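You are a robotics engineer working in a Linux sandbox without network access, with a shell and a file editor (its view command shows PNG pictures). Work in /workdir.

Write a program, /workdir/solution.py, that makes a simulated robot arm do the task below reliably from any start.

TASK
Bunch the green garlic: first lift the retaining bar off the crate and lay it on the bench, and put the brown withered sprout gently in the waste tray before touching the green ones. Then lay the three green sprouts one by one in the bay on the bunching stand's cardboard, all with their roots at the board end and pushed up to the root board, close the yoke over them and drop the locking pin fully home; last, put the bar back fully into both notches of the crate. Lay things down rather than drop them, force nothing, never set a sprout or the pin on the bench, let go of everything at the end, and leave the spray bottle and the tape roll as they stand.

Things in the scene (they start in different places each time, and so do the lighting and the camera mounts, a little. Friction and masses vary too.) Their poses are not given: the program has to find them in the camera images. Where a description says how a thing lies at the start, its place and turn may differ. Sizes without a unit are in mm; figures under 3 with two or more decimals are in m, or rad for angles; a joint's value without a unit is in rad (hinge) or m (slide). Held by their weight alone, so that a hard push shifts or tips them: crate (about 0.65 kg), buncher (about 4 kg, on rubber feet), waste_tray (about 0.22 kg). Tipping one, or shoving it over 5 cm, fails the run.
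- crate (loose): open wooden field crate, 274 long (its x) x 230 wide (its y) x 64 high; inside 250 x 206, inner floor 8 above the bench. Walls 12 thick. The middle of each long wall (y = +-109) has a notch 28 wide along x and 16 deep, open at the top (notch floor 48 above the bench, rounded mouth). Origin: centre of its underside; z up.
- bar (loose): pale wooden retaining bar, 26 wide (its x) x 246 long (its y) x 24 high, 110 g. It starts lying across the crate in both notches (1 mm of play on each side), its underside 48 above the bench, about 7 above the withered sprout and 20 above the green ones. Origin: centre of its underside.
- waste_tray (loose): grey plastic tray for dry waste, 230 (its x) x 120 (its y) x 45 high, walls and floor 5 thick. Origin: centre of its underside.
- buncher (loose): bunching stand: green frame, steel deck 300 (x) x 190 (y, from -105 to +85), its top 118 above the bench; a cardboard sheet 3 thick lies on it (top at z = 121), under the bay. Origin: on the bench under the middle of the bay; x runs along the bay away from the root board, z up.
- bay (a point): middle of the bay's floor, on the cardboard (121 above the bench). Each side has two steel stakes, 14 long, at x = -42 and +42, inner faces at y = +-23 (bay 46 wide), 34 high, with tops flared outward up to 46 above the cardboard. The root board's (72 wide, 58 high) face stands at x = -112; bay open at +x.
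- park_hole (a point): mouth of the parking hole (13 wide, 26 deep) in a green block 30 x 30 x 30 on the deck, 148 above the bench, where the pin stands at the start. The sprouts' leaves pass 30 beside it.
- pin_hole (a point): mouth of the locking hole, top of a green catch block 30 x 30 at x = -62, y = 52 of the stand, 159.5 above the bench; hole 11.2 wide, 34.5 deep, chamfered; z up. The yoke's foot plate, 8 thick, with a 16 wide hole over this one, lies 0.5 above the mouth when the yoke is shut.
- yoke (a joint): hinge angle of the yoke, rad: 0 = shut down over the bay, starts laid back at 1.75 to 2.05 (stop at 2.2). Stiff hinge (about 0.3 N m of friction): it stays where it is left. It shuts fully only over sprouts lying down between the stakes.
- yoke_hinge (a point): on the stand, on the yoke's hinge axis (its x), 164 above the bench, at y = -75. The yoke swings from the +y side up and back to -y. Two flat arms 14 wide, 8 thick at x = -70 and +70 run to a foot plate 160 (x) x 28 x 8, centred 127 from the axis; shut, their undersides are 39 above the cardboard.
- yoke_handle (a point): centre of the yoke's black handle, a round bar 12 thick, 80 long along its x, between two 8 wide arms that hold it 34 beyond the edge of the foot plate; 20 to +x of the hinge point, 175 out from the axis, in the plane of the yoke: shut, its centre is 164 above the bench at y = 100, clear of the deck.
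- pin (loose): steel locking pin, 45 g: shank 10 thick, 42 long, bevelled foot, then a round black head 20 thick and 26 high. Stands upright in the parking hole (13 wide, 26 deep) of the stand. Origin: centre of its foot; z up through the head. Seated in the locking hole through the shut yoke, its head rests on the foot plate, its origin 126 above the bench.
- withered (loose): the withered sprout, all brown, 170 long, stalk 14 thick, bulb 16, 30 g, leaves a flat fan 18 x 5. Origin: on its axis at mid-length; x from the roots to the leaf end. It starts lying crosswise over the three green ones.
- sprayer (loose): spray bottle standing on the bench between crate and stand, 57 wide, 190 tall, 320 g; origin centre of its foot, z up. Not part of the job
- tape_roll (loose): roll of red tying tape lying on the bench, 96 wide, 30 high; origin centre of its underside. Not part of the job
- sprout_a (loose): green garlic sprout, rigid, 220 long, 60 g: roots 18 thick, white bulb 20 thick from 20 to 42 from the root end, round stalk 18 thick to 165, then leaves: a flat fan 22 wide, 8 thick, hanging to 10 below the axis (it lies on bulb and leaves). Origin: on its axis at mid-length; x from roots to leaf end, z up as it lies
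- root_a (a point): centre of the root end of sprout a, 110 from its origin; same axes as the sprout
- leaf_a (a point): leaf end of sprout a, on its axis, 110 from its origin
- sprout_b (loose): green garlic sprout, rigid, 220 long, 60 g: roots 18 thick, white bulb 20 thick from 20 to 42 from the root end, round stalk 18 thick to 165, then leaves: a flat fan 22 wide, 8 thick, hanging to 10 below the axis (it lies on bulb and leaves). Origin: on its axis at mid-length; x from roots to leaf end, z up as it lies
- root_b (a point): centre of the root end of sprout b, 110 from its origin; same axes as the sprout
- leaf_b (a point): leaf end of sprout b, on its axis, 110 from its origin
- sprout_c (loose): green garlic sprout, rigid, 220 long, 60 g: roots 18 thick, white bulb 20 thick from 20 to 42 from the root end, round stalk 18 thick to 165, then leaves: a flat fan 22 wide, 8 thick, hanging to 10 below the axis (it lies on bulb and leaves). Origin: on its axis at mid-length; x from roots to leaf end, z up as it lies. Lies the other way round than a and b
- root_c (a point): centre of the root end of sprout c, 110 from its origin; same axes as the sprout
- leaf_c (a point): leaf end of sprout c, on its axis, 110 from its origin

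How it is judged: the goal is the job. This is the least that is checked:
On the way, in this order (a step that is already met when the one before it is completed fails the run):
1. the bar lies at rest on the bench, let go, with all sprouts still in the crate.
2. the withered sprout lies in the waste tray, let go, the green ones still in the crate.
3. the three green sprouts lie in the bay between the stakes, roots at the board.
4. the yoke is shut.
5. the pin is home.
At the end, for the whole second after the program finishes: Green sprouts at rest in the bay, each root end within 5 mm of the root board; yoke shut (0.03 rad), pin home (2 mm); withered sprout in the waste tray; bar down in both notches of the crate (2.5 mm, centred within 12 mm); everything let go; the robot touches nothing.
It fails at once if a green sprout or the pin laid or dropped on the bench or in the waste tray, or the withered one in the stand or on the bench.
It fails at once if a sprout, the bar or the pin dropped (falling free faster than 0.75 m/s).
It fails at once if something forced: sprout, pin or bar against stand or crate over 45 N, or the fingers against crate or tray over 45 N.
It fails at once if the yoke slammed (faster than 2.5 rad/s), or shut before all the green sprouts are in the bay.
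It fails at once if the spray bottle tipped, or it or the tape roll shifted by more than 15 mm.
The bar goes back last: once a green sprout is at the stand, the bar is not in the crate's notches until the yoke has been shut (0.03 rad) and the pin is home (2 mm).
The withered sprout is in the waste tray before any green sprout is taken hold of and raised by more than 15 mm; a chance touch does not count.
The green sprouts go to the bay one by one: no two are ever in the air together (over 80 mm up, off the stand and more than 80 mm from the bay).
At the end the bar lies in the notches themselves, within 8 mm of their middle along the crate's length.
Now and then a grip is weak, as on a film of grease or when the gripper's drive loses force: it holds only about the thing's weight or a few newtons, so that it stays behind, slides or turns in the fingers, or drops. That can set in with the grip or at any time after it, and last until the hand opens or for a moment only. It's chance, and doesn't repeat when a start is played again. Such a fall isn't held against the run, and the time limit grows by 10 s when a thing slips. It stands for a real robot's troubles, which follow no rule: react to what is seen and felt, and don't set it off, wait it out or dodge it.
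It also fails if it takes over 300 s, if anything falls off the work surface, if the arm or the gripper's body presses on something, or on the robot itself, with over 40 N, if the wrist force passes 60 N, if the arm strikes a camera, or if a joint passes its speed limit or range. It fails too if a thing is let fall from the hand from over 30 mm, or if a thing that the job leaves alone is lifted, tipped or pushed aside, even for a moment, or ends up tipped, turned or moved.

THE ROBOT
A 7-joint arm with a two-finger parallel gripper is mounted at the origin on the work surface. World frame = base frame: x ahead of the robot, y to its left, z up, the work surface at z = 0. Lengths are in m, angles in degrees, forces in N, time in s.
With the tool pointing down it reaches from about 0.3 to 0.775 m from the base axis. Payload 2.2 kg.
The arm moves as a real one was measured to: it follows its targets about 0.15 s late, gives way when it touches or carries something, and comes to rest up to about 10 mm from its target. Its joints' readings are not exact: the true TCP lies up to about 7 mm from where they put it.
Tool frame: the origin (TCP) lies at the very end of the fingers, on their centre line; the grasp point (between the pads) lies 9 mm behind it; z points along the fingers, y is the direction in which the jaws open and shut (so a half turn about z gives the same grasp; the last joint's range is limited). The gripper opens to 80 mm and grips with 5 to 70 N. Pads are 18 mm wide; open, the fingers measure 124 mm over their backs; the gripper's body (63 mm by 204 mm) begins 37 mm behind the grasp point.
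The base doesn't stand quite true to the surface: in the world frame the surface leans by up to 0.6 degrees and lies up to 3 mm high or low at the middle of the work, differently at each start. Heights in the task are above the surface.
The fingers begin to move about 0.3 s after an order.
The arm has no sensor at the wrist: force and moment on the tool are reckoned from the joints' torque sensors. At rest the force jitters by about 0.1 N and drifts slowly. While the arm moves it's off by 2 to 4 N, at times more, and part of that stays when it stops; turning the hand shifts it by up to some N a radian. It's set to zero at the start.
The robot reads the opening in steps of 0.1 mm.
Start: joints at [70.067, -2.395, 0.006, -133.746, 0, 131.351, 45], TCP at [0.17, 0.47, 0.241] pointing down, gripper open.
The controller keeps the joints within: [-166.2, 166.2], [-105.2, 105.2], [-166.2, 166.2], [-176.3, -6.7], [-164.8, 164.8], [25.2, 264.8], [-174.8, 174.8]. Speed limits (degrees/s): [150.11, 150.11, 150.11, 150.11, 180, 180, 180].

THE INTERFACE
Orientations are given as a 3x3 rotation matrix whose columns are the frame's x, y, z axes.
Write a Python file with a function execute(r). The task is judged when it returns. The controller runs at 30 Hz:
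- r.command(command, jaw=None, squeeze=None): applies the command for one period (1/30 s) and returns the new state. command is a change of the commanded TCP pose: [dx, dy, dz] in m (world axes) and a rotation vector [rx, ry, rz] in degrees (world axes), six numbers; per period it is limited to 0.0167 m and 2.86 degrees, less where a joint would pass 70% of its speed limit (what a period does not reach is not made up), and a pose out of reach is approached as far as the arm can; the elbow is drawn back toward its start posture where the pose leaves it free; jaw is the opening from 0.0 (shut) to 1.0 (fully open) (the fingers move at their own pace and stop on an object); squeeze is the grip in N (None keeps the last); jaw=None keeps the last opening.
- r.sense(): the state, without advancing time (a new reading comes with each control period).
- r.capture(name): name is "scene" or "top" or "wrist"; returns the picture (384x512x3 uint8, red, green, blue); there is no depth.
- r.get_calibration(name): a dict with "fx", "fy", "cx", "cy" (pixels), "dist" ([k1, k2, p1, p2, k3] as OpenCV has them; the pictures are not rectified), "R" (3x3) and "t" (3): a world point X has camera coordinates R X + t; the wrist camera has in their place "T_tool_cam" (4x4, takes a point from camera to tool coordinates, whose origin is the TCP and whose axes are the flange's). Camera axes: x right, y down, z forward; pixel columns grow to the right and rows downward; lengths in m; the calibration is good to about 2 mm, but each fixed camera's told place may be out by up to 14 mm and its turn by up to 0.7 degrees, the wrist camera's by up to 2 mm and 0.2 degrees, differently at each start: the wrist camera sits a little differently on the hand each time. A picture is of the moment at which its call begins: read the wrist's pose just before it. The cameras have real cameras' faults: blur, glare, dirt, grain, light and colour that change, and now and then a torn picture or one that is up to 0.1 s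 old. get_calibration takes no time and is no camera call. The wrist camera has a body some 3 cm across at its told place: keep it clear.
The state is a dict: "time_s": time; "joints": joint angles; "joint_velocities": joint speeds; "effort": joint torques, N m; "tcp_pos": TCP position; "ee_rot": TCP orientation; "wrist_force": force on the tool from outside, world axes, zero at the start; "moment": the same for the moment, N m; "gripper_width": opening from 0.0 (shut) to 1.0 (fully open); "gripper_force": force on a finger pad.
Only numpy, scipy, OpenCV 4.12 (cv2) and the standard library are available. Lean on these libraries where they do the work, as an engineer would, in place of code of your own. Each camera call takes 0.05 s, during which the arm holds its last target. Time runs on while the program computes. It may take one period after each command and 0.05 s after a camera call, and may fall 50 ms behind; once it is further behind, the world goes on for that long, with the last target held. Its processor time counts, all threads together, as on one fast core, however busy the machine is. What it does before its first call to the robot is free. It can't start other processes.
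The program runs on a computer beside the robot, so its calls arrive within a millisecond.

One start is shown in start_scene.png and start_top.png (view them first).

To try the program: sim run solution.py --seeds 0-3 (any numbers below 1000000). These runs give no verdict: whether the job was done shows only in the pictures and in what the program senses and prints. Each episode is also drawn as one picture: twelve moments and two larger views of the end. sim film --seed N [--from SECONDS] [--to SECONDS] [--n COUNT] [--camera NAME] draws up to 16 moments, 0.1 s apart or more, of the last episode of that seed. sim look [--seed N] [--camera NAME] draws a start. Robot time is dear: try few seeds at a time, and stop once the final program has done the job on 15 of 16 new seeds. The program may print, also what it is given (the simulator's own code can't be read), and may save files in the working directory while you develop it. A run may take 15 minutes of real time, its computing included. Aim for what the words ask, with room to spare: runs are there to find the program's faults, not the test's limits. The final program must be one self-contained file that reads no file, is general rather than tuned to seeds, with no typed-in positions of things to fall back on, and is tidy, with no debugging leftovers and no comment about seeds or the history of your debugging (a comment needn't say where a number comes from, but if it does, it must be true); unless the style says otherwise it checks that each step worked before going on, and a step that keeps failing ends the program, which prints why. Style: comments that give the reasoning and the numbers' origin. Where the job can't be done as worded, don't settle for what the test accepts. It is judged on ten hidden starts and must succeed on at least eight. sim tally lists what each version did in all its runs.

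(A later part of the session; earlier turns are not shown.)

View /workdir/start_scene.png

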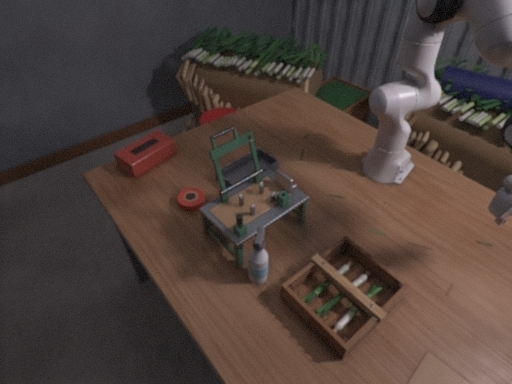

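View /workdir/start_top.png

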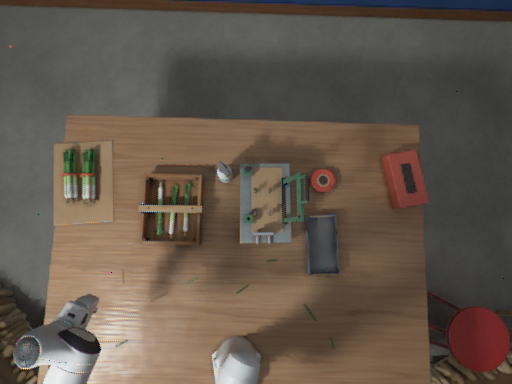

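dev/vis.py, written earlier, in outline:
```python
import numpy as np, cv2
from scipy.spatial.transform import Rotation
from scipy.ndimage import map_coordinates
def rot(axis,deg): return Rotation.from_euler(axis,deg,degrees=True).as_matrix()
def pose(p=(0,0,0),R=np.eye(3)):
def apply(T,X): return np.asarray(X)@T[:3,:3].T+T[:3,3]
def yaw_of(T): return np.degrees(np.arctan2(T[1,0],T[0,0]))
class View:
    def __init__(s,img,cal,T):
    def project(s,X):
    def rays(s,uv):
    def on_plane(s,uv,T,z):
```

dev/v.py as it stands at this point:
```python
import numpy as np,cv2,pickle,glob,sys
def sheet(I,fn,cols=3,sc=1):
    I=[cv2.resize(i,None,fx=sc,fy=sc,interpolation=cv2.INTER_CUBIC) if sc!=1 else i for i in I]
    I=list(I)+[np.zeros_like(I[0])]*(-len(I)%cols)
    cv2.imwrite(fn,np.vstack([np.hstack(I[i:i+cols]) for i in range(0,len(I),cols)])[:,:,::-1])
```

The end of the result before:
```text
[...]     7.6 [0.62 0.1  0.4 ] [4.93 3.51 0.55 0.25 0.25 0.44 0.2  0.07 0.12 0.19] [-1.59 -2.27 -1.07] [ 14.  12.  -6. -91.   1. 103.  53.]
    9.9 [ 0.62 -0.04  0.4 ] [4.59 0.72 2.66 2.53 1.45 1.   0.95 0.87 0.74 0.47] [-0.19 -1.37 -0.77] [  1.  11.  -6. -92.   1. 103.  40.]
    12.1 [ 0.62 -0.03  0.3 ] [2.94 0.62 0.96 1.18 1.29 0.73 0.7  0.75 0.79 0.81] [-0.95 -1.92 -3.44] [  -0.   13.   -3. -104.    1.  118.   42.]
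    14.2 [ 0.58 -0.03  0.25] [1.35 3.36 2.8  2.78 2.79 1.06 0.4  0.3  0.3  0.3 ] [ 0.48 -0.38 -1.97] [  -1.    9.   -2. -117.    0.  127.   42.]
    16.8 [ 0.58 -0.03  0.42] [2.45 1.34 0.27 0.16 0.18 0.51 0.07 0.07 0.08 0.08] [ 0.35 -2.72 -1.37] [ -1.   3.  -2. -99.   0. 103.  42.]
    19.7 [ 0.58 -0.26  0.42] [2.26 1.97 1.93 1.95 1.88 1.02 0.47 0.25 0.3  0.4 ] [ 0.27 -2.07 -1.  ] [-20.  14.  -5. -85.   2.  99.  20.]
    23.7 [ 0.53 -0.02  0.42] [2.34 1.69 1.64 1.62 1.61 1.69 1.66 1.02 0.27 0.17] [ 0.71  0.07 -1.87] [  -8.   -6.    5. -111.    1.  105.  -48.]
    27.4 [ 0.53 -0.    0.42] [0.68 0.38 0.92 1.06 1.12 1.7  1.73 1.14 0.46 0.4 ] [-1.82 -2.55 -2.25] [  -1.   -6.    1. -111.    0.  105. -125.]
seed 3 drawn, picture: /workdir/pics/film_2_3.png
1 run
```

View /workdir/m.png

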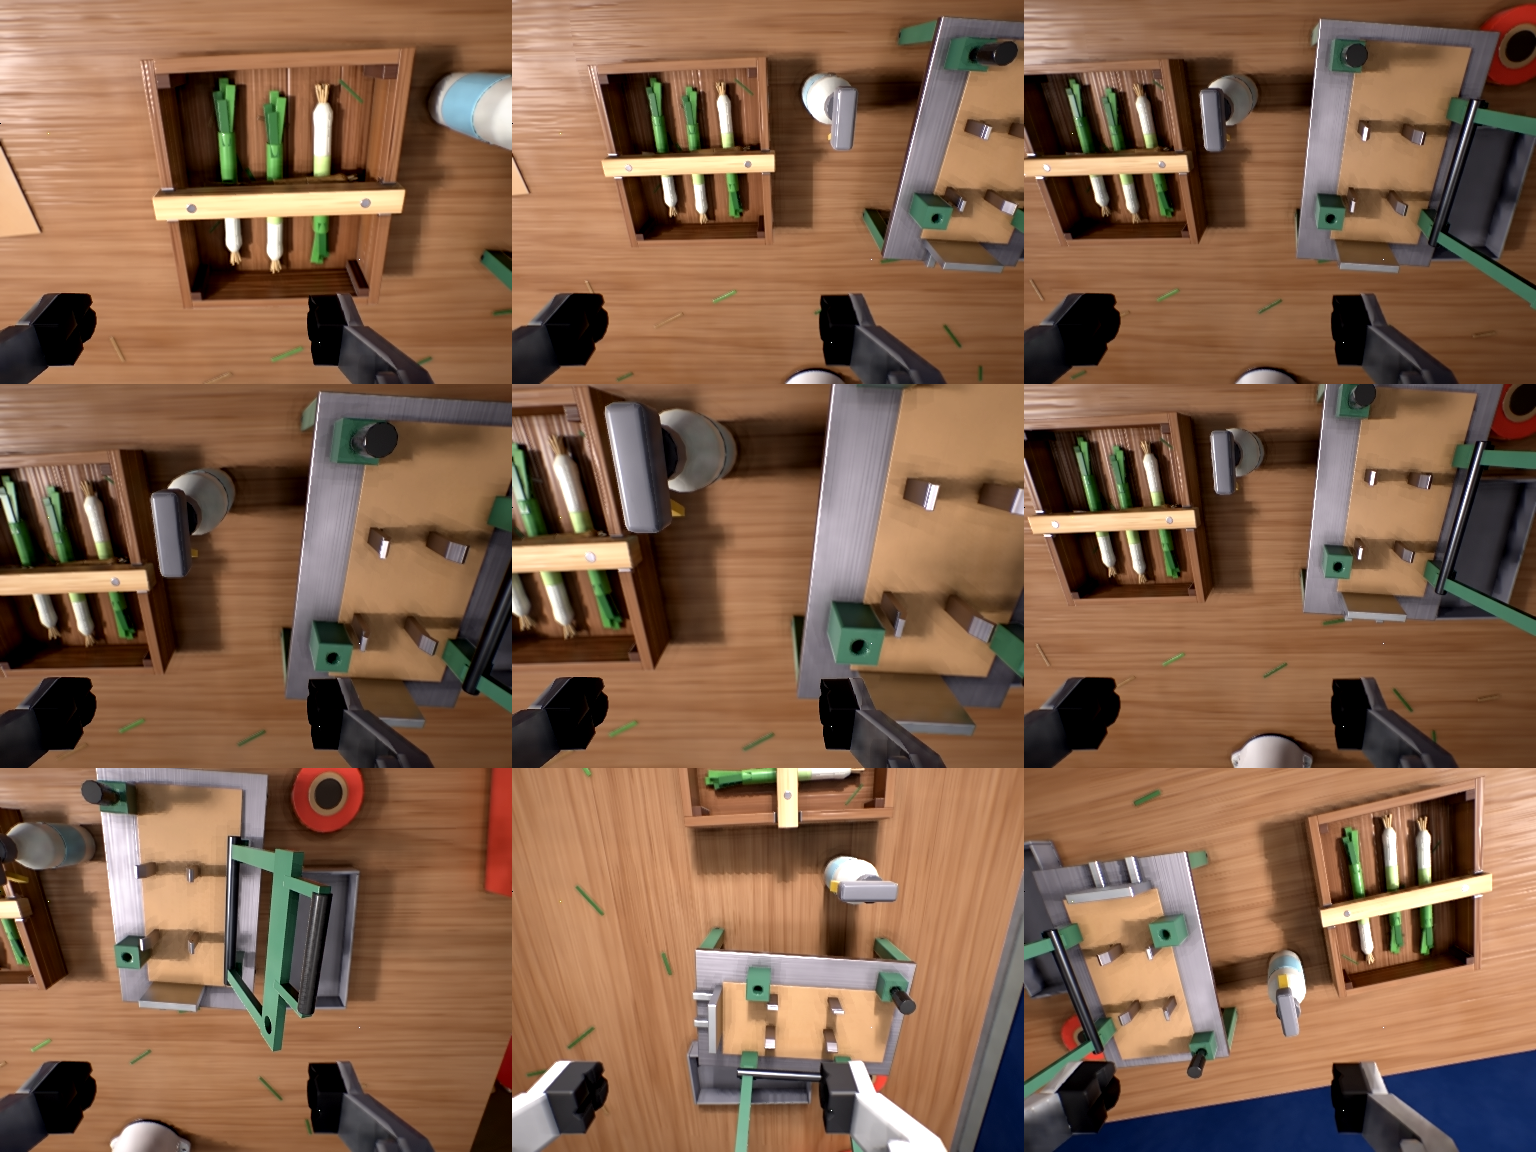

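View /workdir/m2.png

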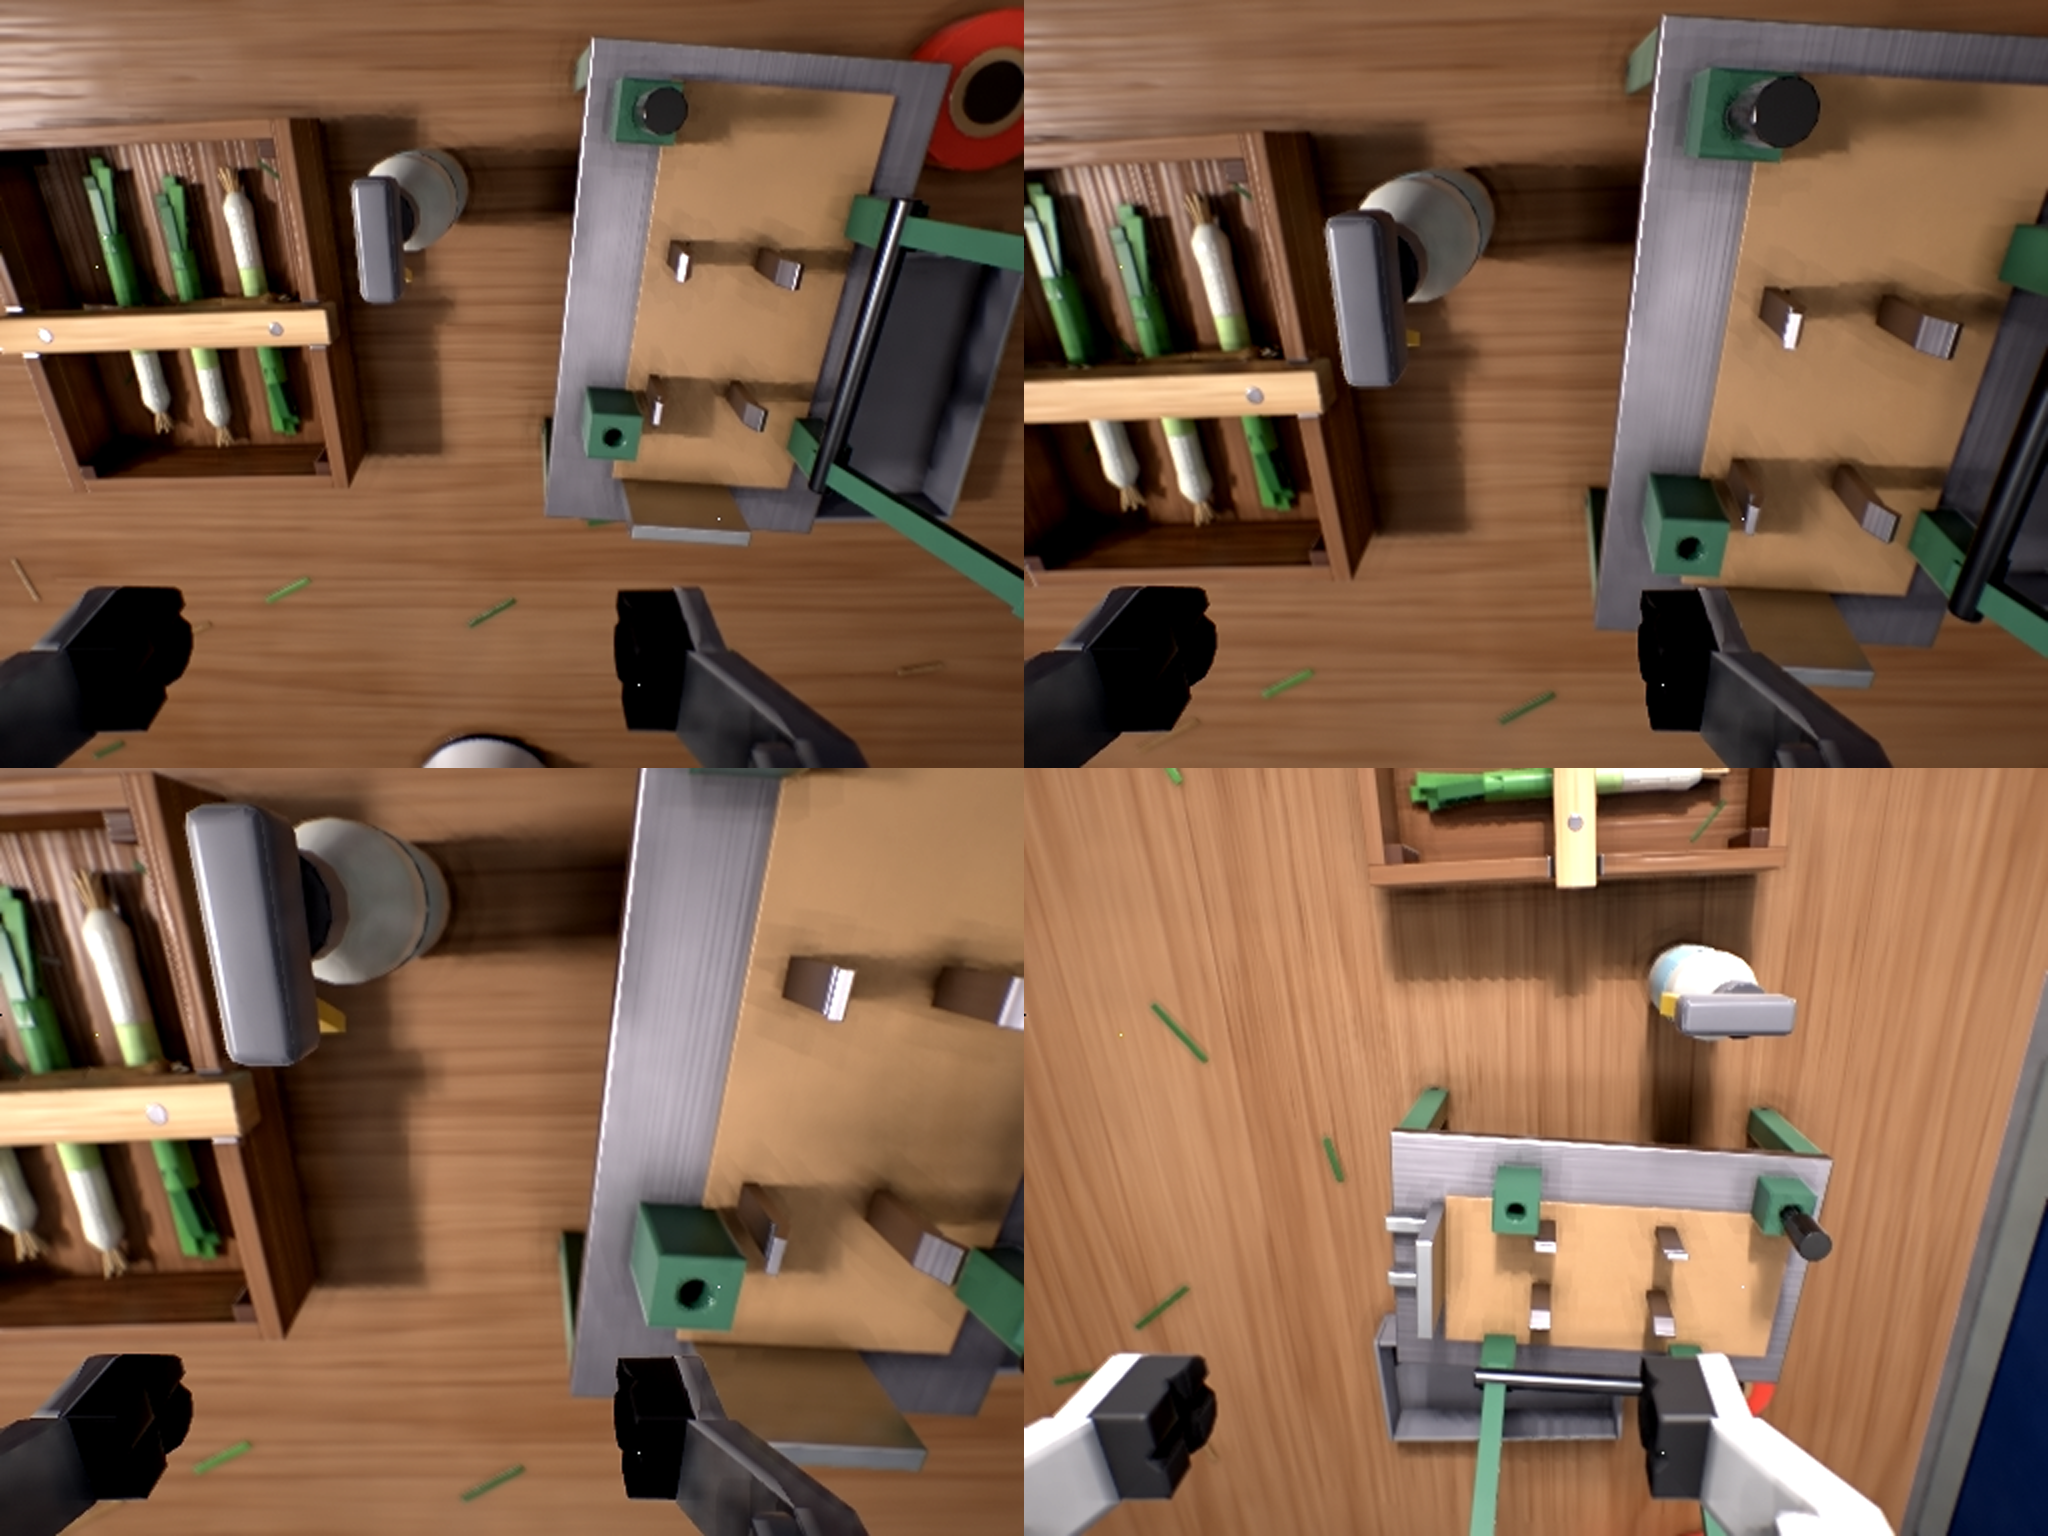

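```bash
cd /workdir; cat > dev/kin.py <<'E'
from vis import *
DH=[(0,.333,0),(0,0,-90),(0,.316,90),(.0825,0,90),(-.0825,.384,-90),(0,0,90),(.088,0,90)]
PRE=[pose((a,0,0),rot('x',al))@pose((0,0,d)) for a,d,al in DH]
TOOL=pose((0,0,.107+.1124),rot('z',-45))
def fk(q):
    T=np.eye(4);F=[]
    for A,a in zip(PRE,np.radians(q)):
        c,s=np.cos(a),np.sin(a)
        T=T@A@np.array([[c,-s,0,0],[s,c,0,0],[0,0,1,0],[0,0,0,1]]);F.append(T)
    F.append(T@TOOL);return np.array(F)
def jac(F):
    z=F[:7,:3,2];return np.vstack([np.cross(z,F[7,:3,3]-F[:7,:3,3]).T,z.T])
def plot(series,fn,W=1800,H=170):
    out=[]
    for name,ys in series:
        im=np.full((H,W,3),255,np.uint8); ys=[np.array(y) for y in ys]
        lo=min(y.min() for y in ys);hi=max(y.max() for y in ys)+1e-9
        f=lambda y:(H-5-(y-lo)/(hi-lo)*(H-10))
        cv2.line(im,(0,int(f(0))),(W,int(f(0))),(200,200,200))
        for y,c in zip(ys,[(255,0,0),(0,0,255),(0,150,0),(0,0,0)]):
            cv2.polylines(im,[np.c_[np.linspace(0,W-1,len(y)),f(y)].astype(np.int32)],0,c,1,cv2.LINE_AA)
        cv2.putText(im,f'{name} {lo:.2f}..{hi:.2f}',(5,15),0,.5,(0,0,0)); im[-1]=0; out.append(im)
    cv2.imwrite(fn,np.vstack(out))
E
cat > dev/a1.py <<'E'
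from kin import *
import pickle
np.set_printoptions(precision=3,suppress=True,linewidth=170)
D=pickle.load(open('d/g2.pkl','rb')); s=D['shots'][0][1]
print(fk(s['joints'])[7],s['tcp_pos'])
P=s['tcp_pos'].copy();R=s['ee_rot'].copy();E=[];V=[];Q=[];C=[]
for _,_,s,d,dr in D['log']:
    P=P+d;R=Rotation.from_rotvec(dr,degrees=True).as_matrix()@R
    J=jac(fk(s['joints']))[:,[0,1,3,4,5,6]]
    e=np.r_[P-s['tcp_pos'],Rotation.from_matrix(R@s['ee_rot'].T).as_rotvec()]
    E.append(np.degrees(np.linalg.solve(J,e)));V.append(s['joint_velocities'][[0,1,3,4,5,6]]);Q.append(s['joints'])
E=np.array(E);V=np.array(V);Q=np.array(Q)
for j in range(6):
    m=abs(V[:,j])>1
    print(j,np.linalg.lstsq(np.c_[V[m,j],np.sign(V[m,j]),np.ones(m.sum())],E[m,j],rcond=None)[0])
plot([(f'j{n}',[np.clip(E[:,j],-2.5,2.5),np.clip(V[:,j]*.5,-2.5,2.5)]) for j,n in enumerate([1,2,4,5,6,7])]+[('j3',[Q[:,2]])],'../m.png')
E
cd dev; python3 a1.py
```

View /workdir/m.png

```text
[[ 0.341  0.94  -0.001  0.17 ]
 [ 0.94  -0.341 -0.002  0.469]
 [-0.002 -0.    -1.     0.24 ]
 [ 0.     0.     0.     1.   ]] [0.17  0.469 0.24 ]
0 [ 0.194 -0.163 -0.013]
1 [0.172 1.023 0.094]
2 [0.18  1.492 0.019]
3 [0.112 1.143 0.576]
4 [0.134 2.189 0.007]
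5 [0.199 0.768 0.025]
```

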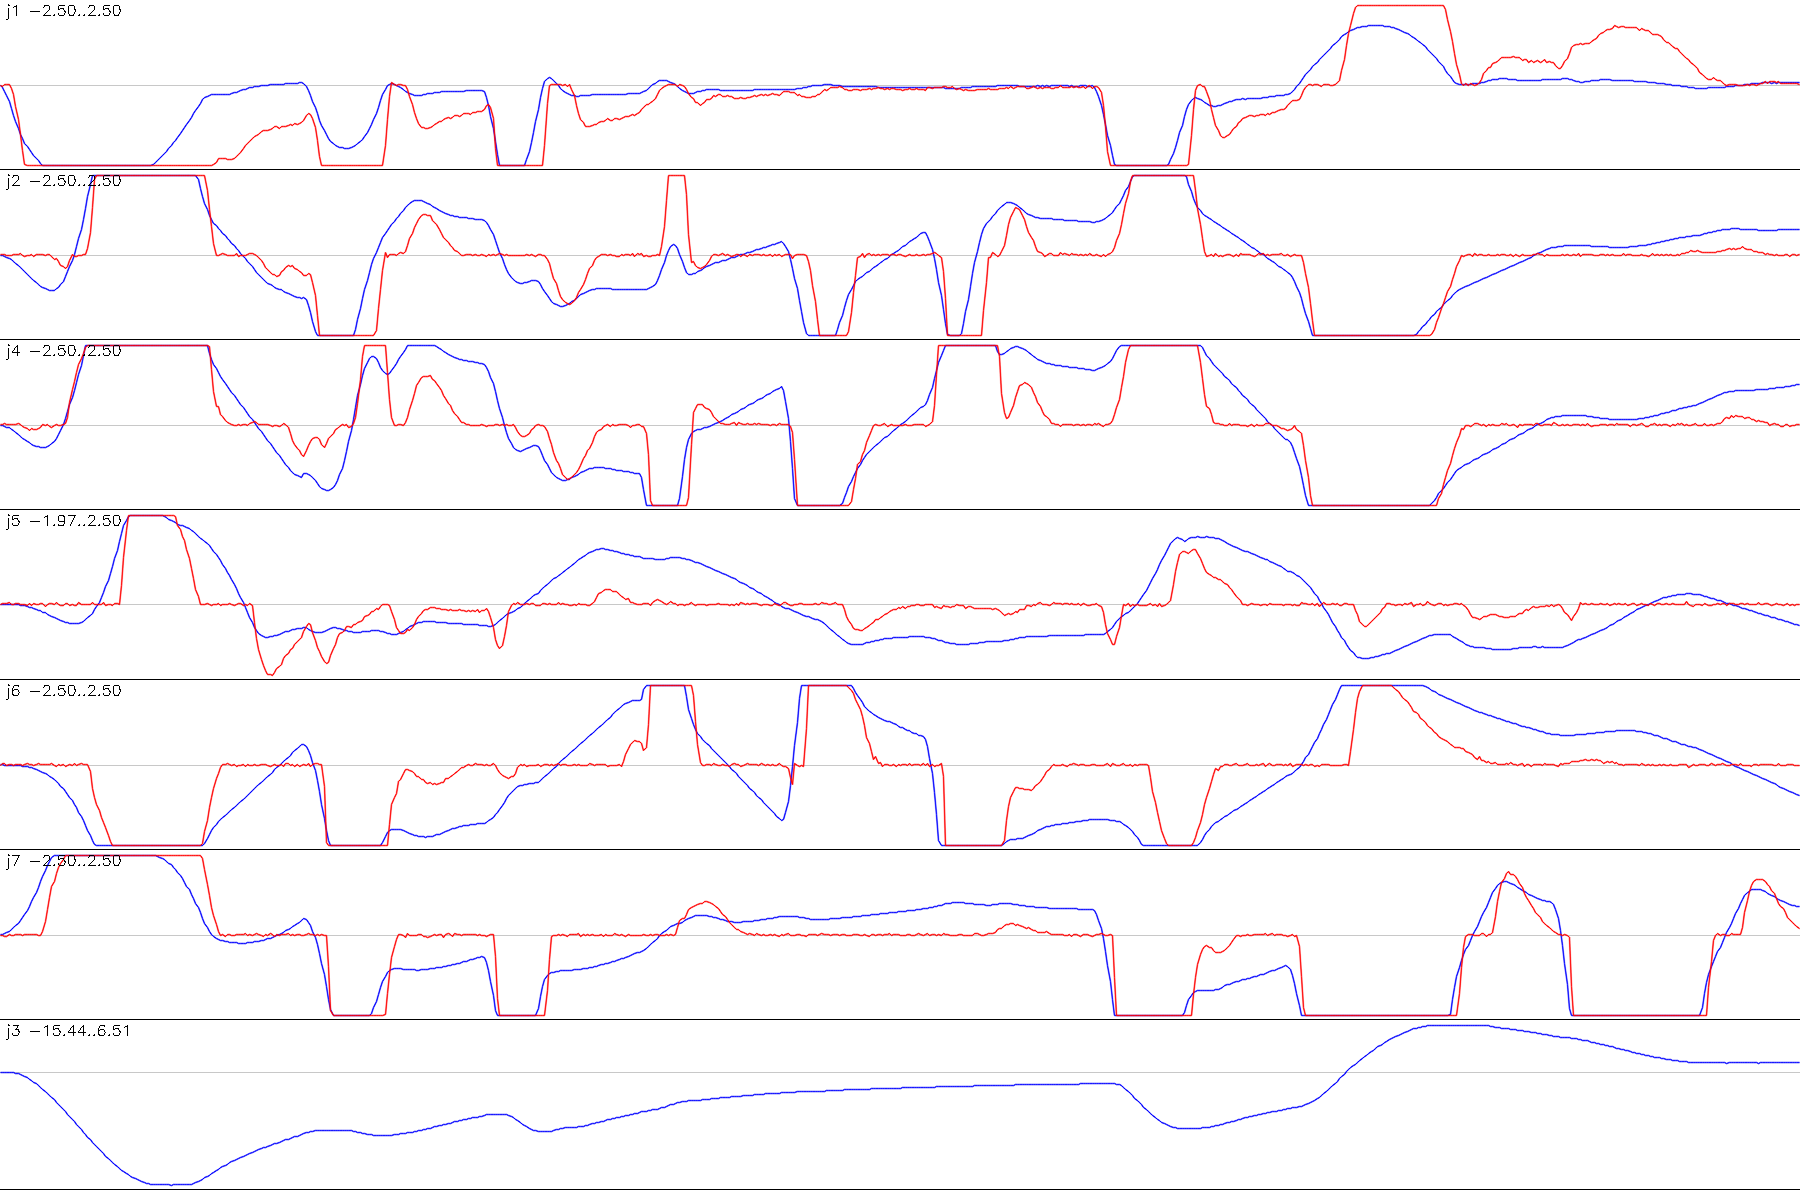

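```bash
cd /workdir/dev; cat > arm.py <<'E'
# own rough model of the arm, fitted to the logs
from kin import *
MS=[4.97,.647,3.23,3.59,1.226,1.667,.735+.9]
CM=np.array([[0,0,-.047],[0,-.029,0],[.027,.039,-.066],[-.053,.104,.027],[-.012,.041,-.038],[.06,-.014,-.01],[.005,0,.105]])
II=[.02,.02,.03,.025,.025,.004,.008]
def mass(F):
    M=np.diag([.195]*4+[.074]*3)
    for i in range(7):
        c=apply(F[i],CM[i]); z=F[:7,:3,2].copy(); z[i+1:]=0
        Jv=np.cross(z,c-F[:7,:3,3]); M=M+MS[i]*Jv@Jv.T+II[i]*z@z.T
    return M
Q0=np.array([70.067,-2.395,0.006,-133.746,0,131.351,45])
def err(T,P,R): return np.r_[P-T[:3,3],Rotation.from_matrix(R@T[:3,:3].T).as_rotvec()]
def ik_like(q,P,R):
    q=q.copy()
    for i in range(3):
        F=fk(q); q+=np.degrees(np.linalg.pinv(jac(F))@err(F[7],P,R))
    return q
E
cat > a2.py <<'E'
from arm import *
import pickle
np.set_printoptions(precision=2,suppress=True,linewidth=170)
D=pickle.load(open('d/g2.pkl','rb')); s=D['shots'][0][1]
T0=fk(Q0)[7];P=T0[:3,3];R=T0[:3,:3];QC=[];V=[];Q=[];M=[];JJ=[]
for _,_,s,d,dr in D['log']:
    P=P+d;R=Rotation.from_rotvec(dr,degrees=True).as_matrix()@R
    QC.append(ik_like(s['joints'],P,R));V.append(s['joint_velocities']);Q.append(s['joints']);F=fk(Q[-1]);M.append(mass(F));JJ.append(jac(F))
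QC,V,Q=[np.radians(a) for a in(QC,V,Q)];M=np.array(M);JJ=np.array(JJ)
A=np.gradient(V,axis=0)*30; MA=np.einsum('nij,nj->ni',M,A)
for dl in range(0,4):
    E=np.roll(QC,dl,0)-Q
    X=lambda v,sl:np.einsum('nki,nkj,nj->ni',JJ[:,sl],JJ[:,sl],v)
    a,b=slice(0,3),slice(3,6)
    tau=750*X(E,a)+15*X(E,b)+np.array([40,30,50,25,35,25,10])*E-37*X(V,a)-2*X(V,b)-np.array([4,6,5,5,3,2,1])*V-MA
    print('delay',dl)
    for j in range(7):
        m=(abs(V[:,j])>.01)&(np.arange(len(V))>5); Z=np.c_[V[m,j],np.sign(V[m,j]),np.ones(m.sum())]
        c=np.linalg.lstsq(Z,tau[m,j],rcond=None)[0]; print(j+1,c,np.std(tau[m,j]-Z@c).round(2))
    if dl==1: plot([(f'j{j+1}',[np.clip(tau[:,j],-3,3),np.sign(V[:,j])*(abs(V[:,j])>.005)]) for j in range(7)],'../m.png')
E
python3 a2.py
```

View /workdir/m.png

```text
delay 0
1 [30.08 -0.75  0.31] 1.41
2 [ 5.92  1.3  -1.84] 2.1
3 [46.72 -0.55 -0.89] 2.05
4 [7.78 0.77 1.36] 1.25
5 [-4.16  1.49  0.07] 0.76
6 [1.42 0.55 0.44] 0.68
7 [2.05 0.36 0.07] 0.23
delay 1
1 [16.9  -0.6   0.13] 0.9
2 [ 2.59  1.26 -1.49] 1.16
3 [25.06 -0.17 -0.61] 1.34
4 [4.05 0.81 1.24] 0.56
5 [-4.01  1.41  0.21] 0.46
6 [1.33 0.65 0.4 ] 0.5
7 [1.1  0.37 0.01] 0.11
delay 2
1 [ 3.32 -0.43 -0.05] 0.6
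2 [-0.83  1.21 -1.15] 0.33
3 [ 3.7   0.18 -0.32] 0.75
4 [0.07 0.86 1.13] 0.4
5 [-3.76  1.34  0.35] 0.25
6 [1.24 0.75 0.37] 0.32
7 [ 0.13  0.37 -0.06] 0.03
delay 3
1 [-10.57  -0.24  -0.24] 0.62
2 [-4.32  1.15 -0.83] 0.95
3 [-17.32   0.49  -0.01] 0.78
4 [-4.12  0.93  1.03] 0.96
5 [-3.39  1.27  0.49] 0.33
6 [1.16 0.86 0.35] 0.18
7 [-0.84  0.38 -0.14] 0.12
```

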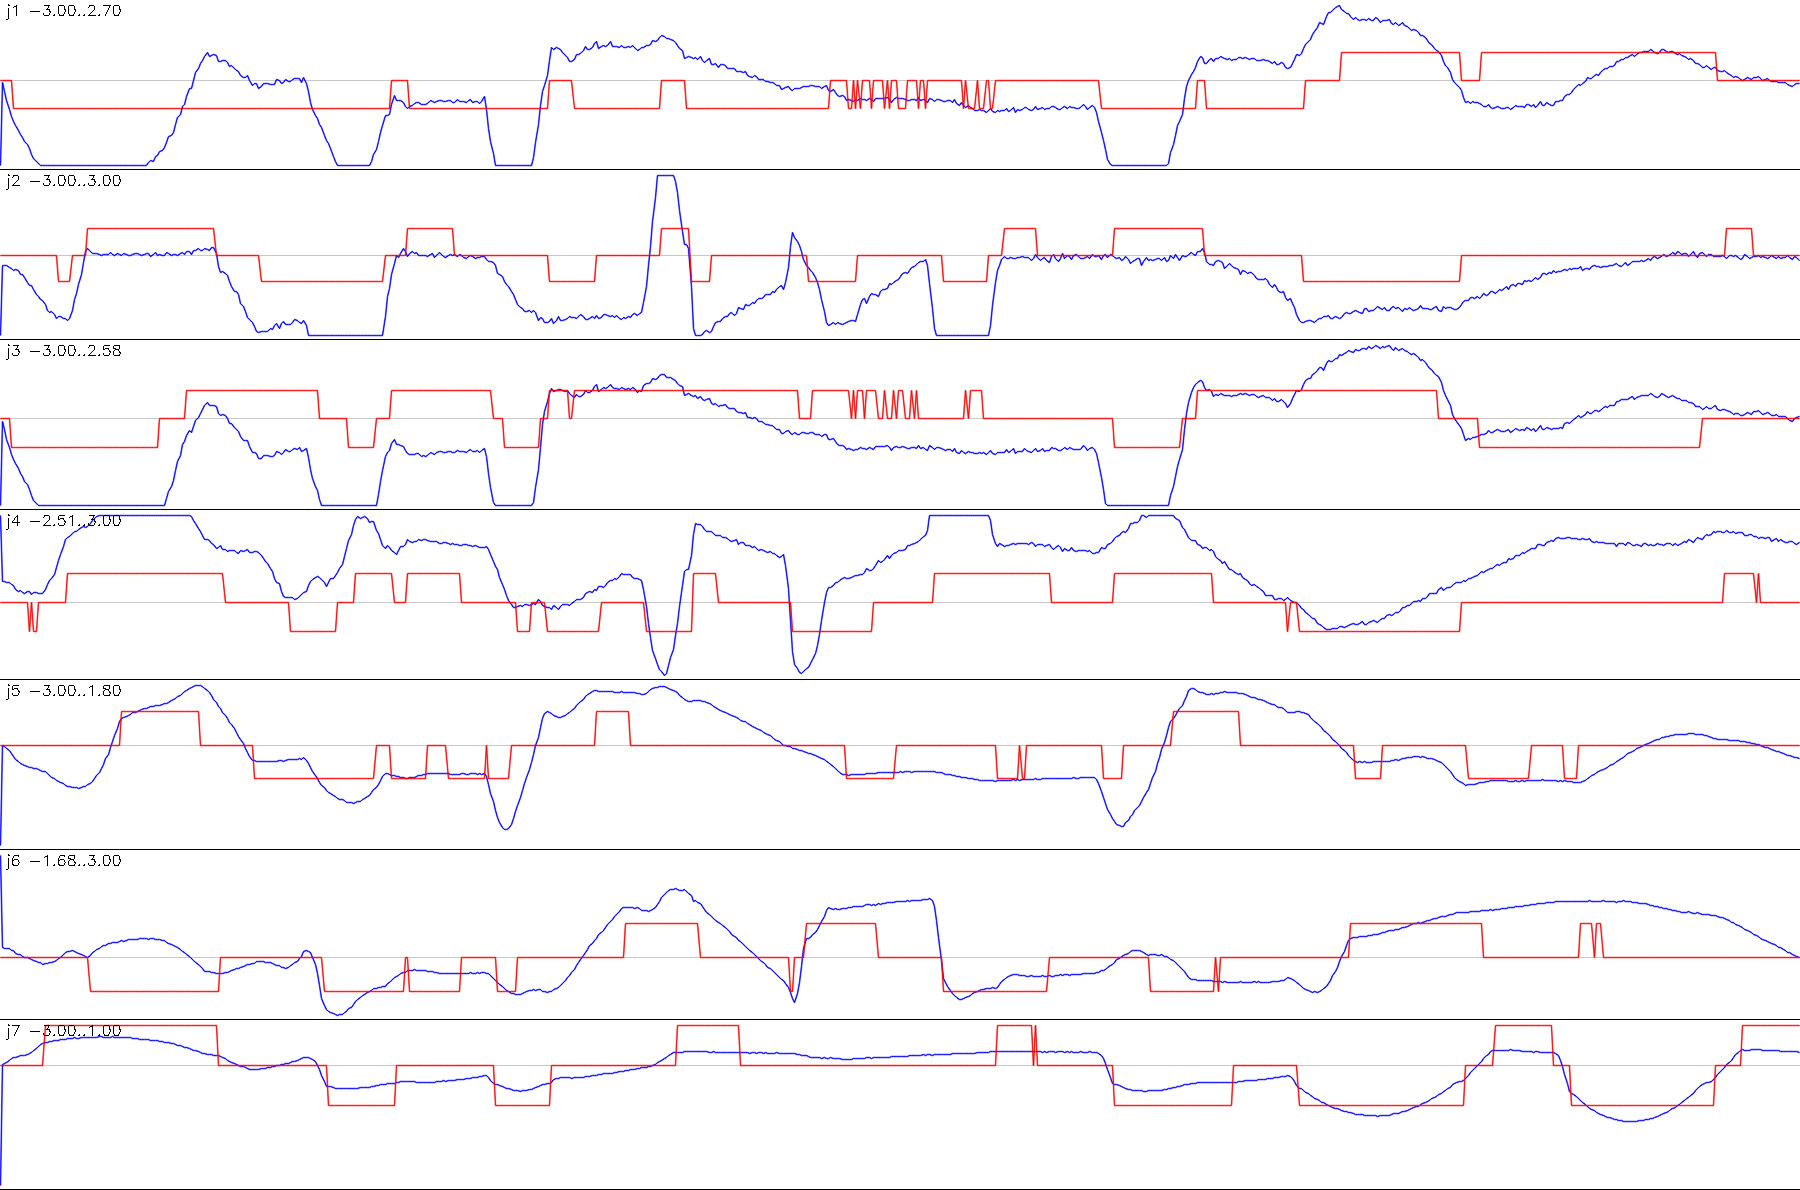

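```bash
cd /workdir/dev; cat > tune.py <<'E'
from arm import *
import sys
np.set_printoptions(precision=3,suppress=True,linewidth=170)
rng=np.random.default_rng(0);B=64
Kq=np.array([40,30,50,25,35,25,10.]);Dq=np.array([4,6,5,5,3,2,1.]);FR=np.array([1,1.2,1,.9,1.1,.8,.37])
J=[];M=[]
for b in range(B):
    q=Q0.copy();P=np.array([rng.uniform(.35,.65),rng.uniform(-.3,.3),rng.uniform(.02,.3)]);R=rot('z',rng.uniform(-20,170))@np.diag([1,-1,-1.])
    for i in range(15):
        F=fk(q);q+=.4*np.degrees(np.linalg.pinv(jac(F))@err(F[7],P,R));q[2]*=.7
    F=fk(q);J.append(jac(F));M.append(mass(F))
J=np.array(J);M=np.array(M);Jp=np.linalg.pinv(J);Jt=J.transpose(0,2,1)
K=Jt@np.diag([750]*3+[15]*3)@J+np.diag(Kq);Dm=Jt@np.diag([37]*3+[2]*3)@J+np.diag(Dq)
Nn=np.linalg.svd(J)[2][:,-1]
C=np.linalg.inv(Jp.transpose(0,2,1)@K@Jp)@Jp.transpose(0,2,1)  # torque -> pose offset
C=J@np.linalg.inv(K)
fr=FR*rng.uniform(.7,1.3,(B,7));bias=rng.normal(0,.5,(B,7))*[1,2,1,2,.6,.6,.1]
mv=lambda A,x:np.einsum('bij,bj->bi',A,x)
d1=np.c_[rng.normal(0,.06,(B,3)),rng.normal(0,.1,(B,3))];d2=np.zeros((B,6));d2[:,2]=-.04;nd=rng.normal(0,.08,B);dl=rng.choice([7,8,9,10],B)
h=1/120;W=np.linalg.inv(M+h*Dm+h*h*K);Wd=np.einsum('bii->bi',W)
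ss=lambda u:(lambda u:u*u*(3-2*u))(np.clip(u,0,1))
def run(p,show=False):
    ki,kr,kp,kpr,ff,g,dp,dr,lead,pf,km=p
    q=np.zeros((B,7));v=q.copy();lam=q.copy();I=np.zeros((B,6));H=np.zeros((1000,B,7));n=20;out=[];sg=q.copy()
    ref=lambda t:d1*ss(t/1.2)+d2*ss((t-2.7)/1.5)
    for k in range(150):
        t=k/30;x=mv(J,q);e=ref(t-.17)-x;vr=(ref(t+lead)-ref(t+lead-1/30))*30
        vq=mv(Jp,vr);eq=mv(Jp,e);mov=np.clip(np.abs(mv(Jp,(ref(t-.1)-ref(t-.2))*10)).max(1,keepdims=True)/.2,0,1)
        sc=1-mov*(1-km)
        stuck=np.exp(-(v/.008)**2)
        sg+= (np.sign(vq)-sg)*np.clip(np.abs(vq)/.03,0,1)*.7
        te=np.tanh(eq/np.radians([dp]*4+[dr]*3))
        I+=sc*e*np.r_[[ki]*3,[kr]*3]+mv(C,g*FR*stuck*te)
        cmd=ref(t)+I+e*np.r_[[kp]*3,[kpr]*3]+mv(C,FR*(ff*sg+pf*te))
        qc=mv(Jp,cmd)+Nn*(nd*(1-np.exp(-t/3)))[:,None]
        for s in range(4):
            H[n]=qc;qt=H[n-dl,np.arange(B)];n+=1
            v0=mv(W,mv(M,v)+h*(mv(K,qt-q)+bias));v=v0+mv(W,lam)
            for it in range(2):
                for j in range(7):
                    l=np.clip(lam[:,j]-v[:,j]/Wd[:,j],-h*fr[:,j],h*fr[:,j]);v+=W[:,:,j]*(l-lam[:,j])[:,None];lam[:,j]=l
            q=q+h*v
        e=ref(t-.15)-mv(J,q)
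        if t>2.7 and t<4.4:e[:,2]*=.3
        out.append([np.linalg.norm(e[:,:3],axis=1)*1e3,np.degrees(np.linalg.norm(e[:,3:],axis=1))])
    o=np.array(out);r=np.sqrt((o**2).mean(2))
    if show:print(r[36::7].T)
    return r[52:,0].mean()+1.2*r[52:,1].mean()+.1*r[36:52,0].mean()
if __name__=='__main__':
    run([.08,.08,0,0,0,0,.1,.2,0,0,.4],1)
    from multiprocessing import Pool
    p=np.array([.08,.1,.2,.5,.5,.05,.1,.2,0.03,.2,.4]);sd=np.array([.04,.05,.25,.4,.3,.05,.05,.1,.05,.2,.2])
    with Pool(4) as P:
        for it in range(14):
            X=np.abs(p+sd*rng.normal(size=(48,len(p))));c=np.array(P.map(run,X));b=X[np.argsort(c)[:10]];p=b.mean(0);sd=.6*sd+.5*b.std(0)
            print(np.sort(c)[0].round(3),p)
    run(p,1)
E
time OMP_NUM_THREADS=1 python3 tune.py
```

```text
[[2.308 2.334 2.282 2.047 1.751 1.427 1.147 0.739 0.817 1.927 2.469 2.003 1.566 1.267 1.345 1.371 1.161]
 [0.891 0.519 0.351 0.273 0.247 0.223 0.199 0.191 0.211 0.52  0.818 0.767 0.623 0.476 0.376 0.329 0.287]]
1.048 [0.079 0.118 0.348 0.57  0.308 0.071 0.11  0.193 0.045 0.217 0.437]
1.024 [0.102 0.108 0.445 0.611 0.139 0.084 0.134 0.208 0.055 0.169 0.39 ]
0.983 [0.105 0.11  0.522 0.591 0.162 0.077 0.152 0.236 0.043 0.252 0.427]
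0.919 [0.095 0.111 0.511 0.596 0.206 0.084 0.169 0.245 0.061 0.266 0.304]
0.963 [0.104 0.113 0.537 0.583 0.169 0.101 0.168 0.264 0.076 0.246 0.22 ]
0.926 [0.104 0.12  0.512 0.652 0.145 0.112 0.168 0.26  0.075 0.244 0.208]
0.958 [0.093 0.107 0.533 0.546 0.129 0.11  0.197 0.218 0.091 0.234 0.236]
0.915 [0.093 0.104 0.508 0.692 0.131 0.116 0.189 0.257 0.073 0.24  0.202]
0.929 [0.099 0.126 0.415 0.741 0.13  0.115 0.207 0.288 0.062 0.247 0.234]
0.907 [0.11  0.109 0.436 0.744 0.12  0.117 0.231 0.305 0.073 0.3   0.202]
0.898 [0.105 0.098 0.356 0.921 0.115 0.12  0.248 0.317 0.071 0.364 0.187]
0.878 [0.114 0.119 0.301 0.799 0.113 0.115 0.251 0.316 0.065 0.349 0.137]
0.895 [0.12  0.113 0.384 0.78  0.126 0.109 0.253 0.344 0.081 0.374 0.12 ]
0.885 [0.113 0.133 0.384 0.778 0.185 0.114 0.27  0.371 0.081 0.392 0.093]
[[1.778 1.55  1.198 0.653 0.471 0.375 0.326 0.232 0.702 1.132 0.909 0.724 0.531 0.38  0.563 0.549 0.489]
 [0.309 0.185 0.112 0.075 0.07  0.065 0.064 0.066 0.129 0.219 0.217 0.156 0.147 0.095 0.072 0.06  0.057]]

real	0m21.884s
user	1m22.356s
sys	0m0.213s
```

```bash
cd /workdir/dev; cat > a3.py <<'E'
from vis import *
import pickle
from scipy.optimize import least_squares
np.set_printoptions(precision=1,suppress=True,linewidth=170)
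D=pickle.load(open('d/g2.pkl','rb')); W=[mkview(D['cal'],*s) for s in D['shots'] if s[0]=='wrist']
h=lambda a,ox=0,oy=0:(np.array(a,float)-[ox,oy]+.5)/2-.5
v=W[3]
c=v.on_plane(h([(594,39),(951,64),(810,532),(545,515)]),np.eye(4),.118)*1e3;print(c,np.linalg.norm(c-np.roll(c,1,0),axis=1))
hole=v.on_plane(h([(612,436)]),np.eye(4),.1595)[0]
d=c[0]-c[3]+c[1]-c[2];R=rot('z',np.degrees(np.arctan2(d[1],d[0])));T=pose(hole-R@[-.062,.052,.1595],R);print(T[:3,3]*1e3,yaw_of(T))
def p(n,v,uv,z):print(n,(v.on_plane(uv,T,z*1e-3)*1e3)[:,:2].ravel())
p('deck',v,h([(594,39),(951,64),(810,532),(545,515)]),118)
p('card',v,h([(895,97),(787,488),(612,476),(660,150)]),121)
p('pin',v,h([(661,110)]),190)
p('park',v,h([(620,78),(684,82),(677,144),(614,142)]),148)
p('board',v,h([(632,528),(750,532),(749,544),(632,539)]),179)
p('rod',v,h([(905,203),(818,488)]),164)
p('post',v,h([(855,196),(848,236),(795,420),(789,448)]),118)
v=W[5]
p('stake',v,h([(828,968),(856,970),(845,1020),(820,1018)],0,768),167)
p('stake',v,h([(925,1235),(966,1252),(953,1283),(914,1268)],0,768),167)
p('catch',v,h([(655,1257),(744,1258),(735,1329),(650,1325),(696,1293)],0,768),159.5)
E
python3 a3.py; python3 -c "
from v import *
D=pickle.load(open('d/g2.pkl','rb'))
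W=[s[2] for s in D['shots'] if s[0]=='wrist']
sheet([W[7][40:300,80:380],W[9][60:320,0:300]],'../m.png',2,3.4)
"
```

View /workdir/m.png

```text
[[ 747.5 -102.8  118. ]
 [ 737.1 -294.7  118. ]
 [ 436.2 -274.9  118. ]
 [ 450.3  -83.7  118. ]] [297.9 192.2 301.6 191.8]
[ 592.6 -175.7   -0. ] -3.714299336390618
deck [ 149.9   82.8  152.  -109.3 -149.6 -109.1 -148.    82.6]
card [ 133.9  -82.7 -112.6  -81.9 -111.4   40.2   97.6   40.2]
pin [115.1  57.1]
park [129.9  70.9 130.5  38.9 101.5  37.7 100.   70.1]
board [-112.7   36.  -110.9  -35.4 -119.5  -36.7 -120.6   34.9]
rod [ 82.5 -79.2 -86.4 -77.7]
post [ 81.4 -76.9  58.7 -79.  -62.3 -76.4 -83.2 -77.4]
stake [49.9 41.1 49.9 33.3 36.3 32.8 36.4 40. ]
stake [-29.8 -11.5 -35.1 -26.9 -47.1 -26.6 -42.2 -11.7]
catch [-47.9  72.7 -46.4  42.2 -75.7  39.3 -75.9  70.2 -61.4  56.1]
```

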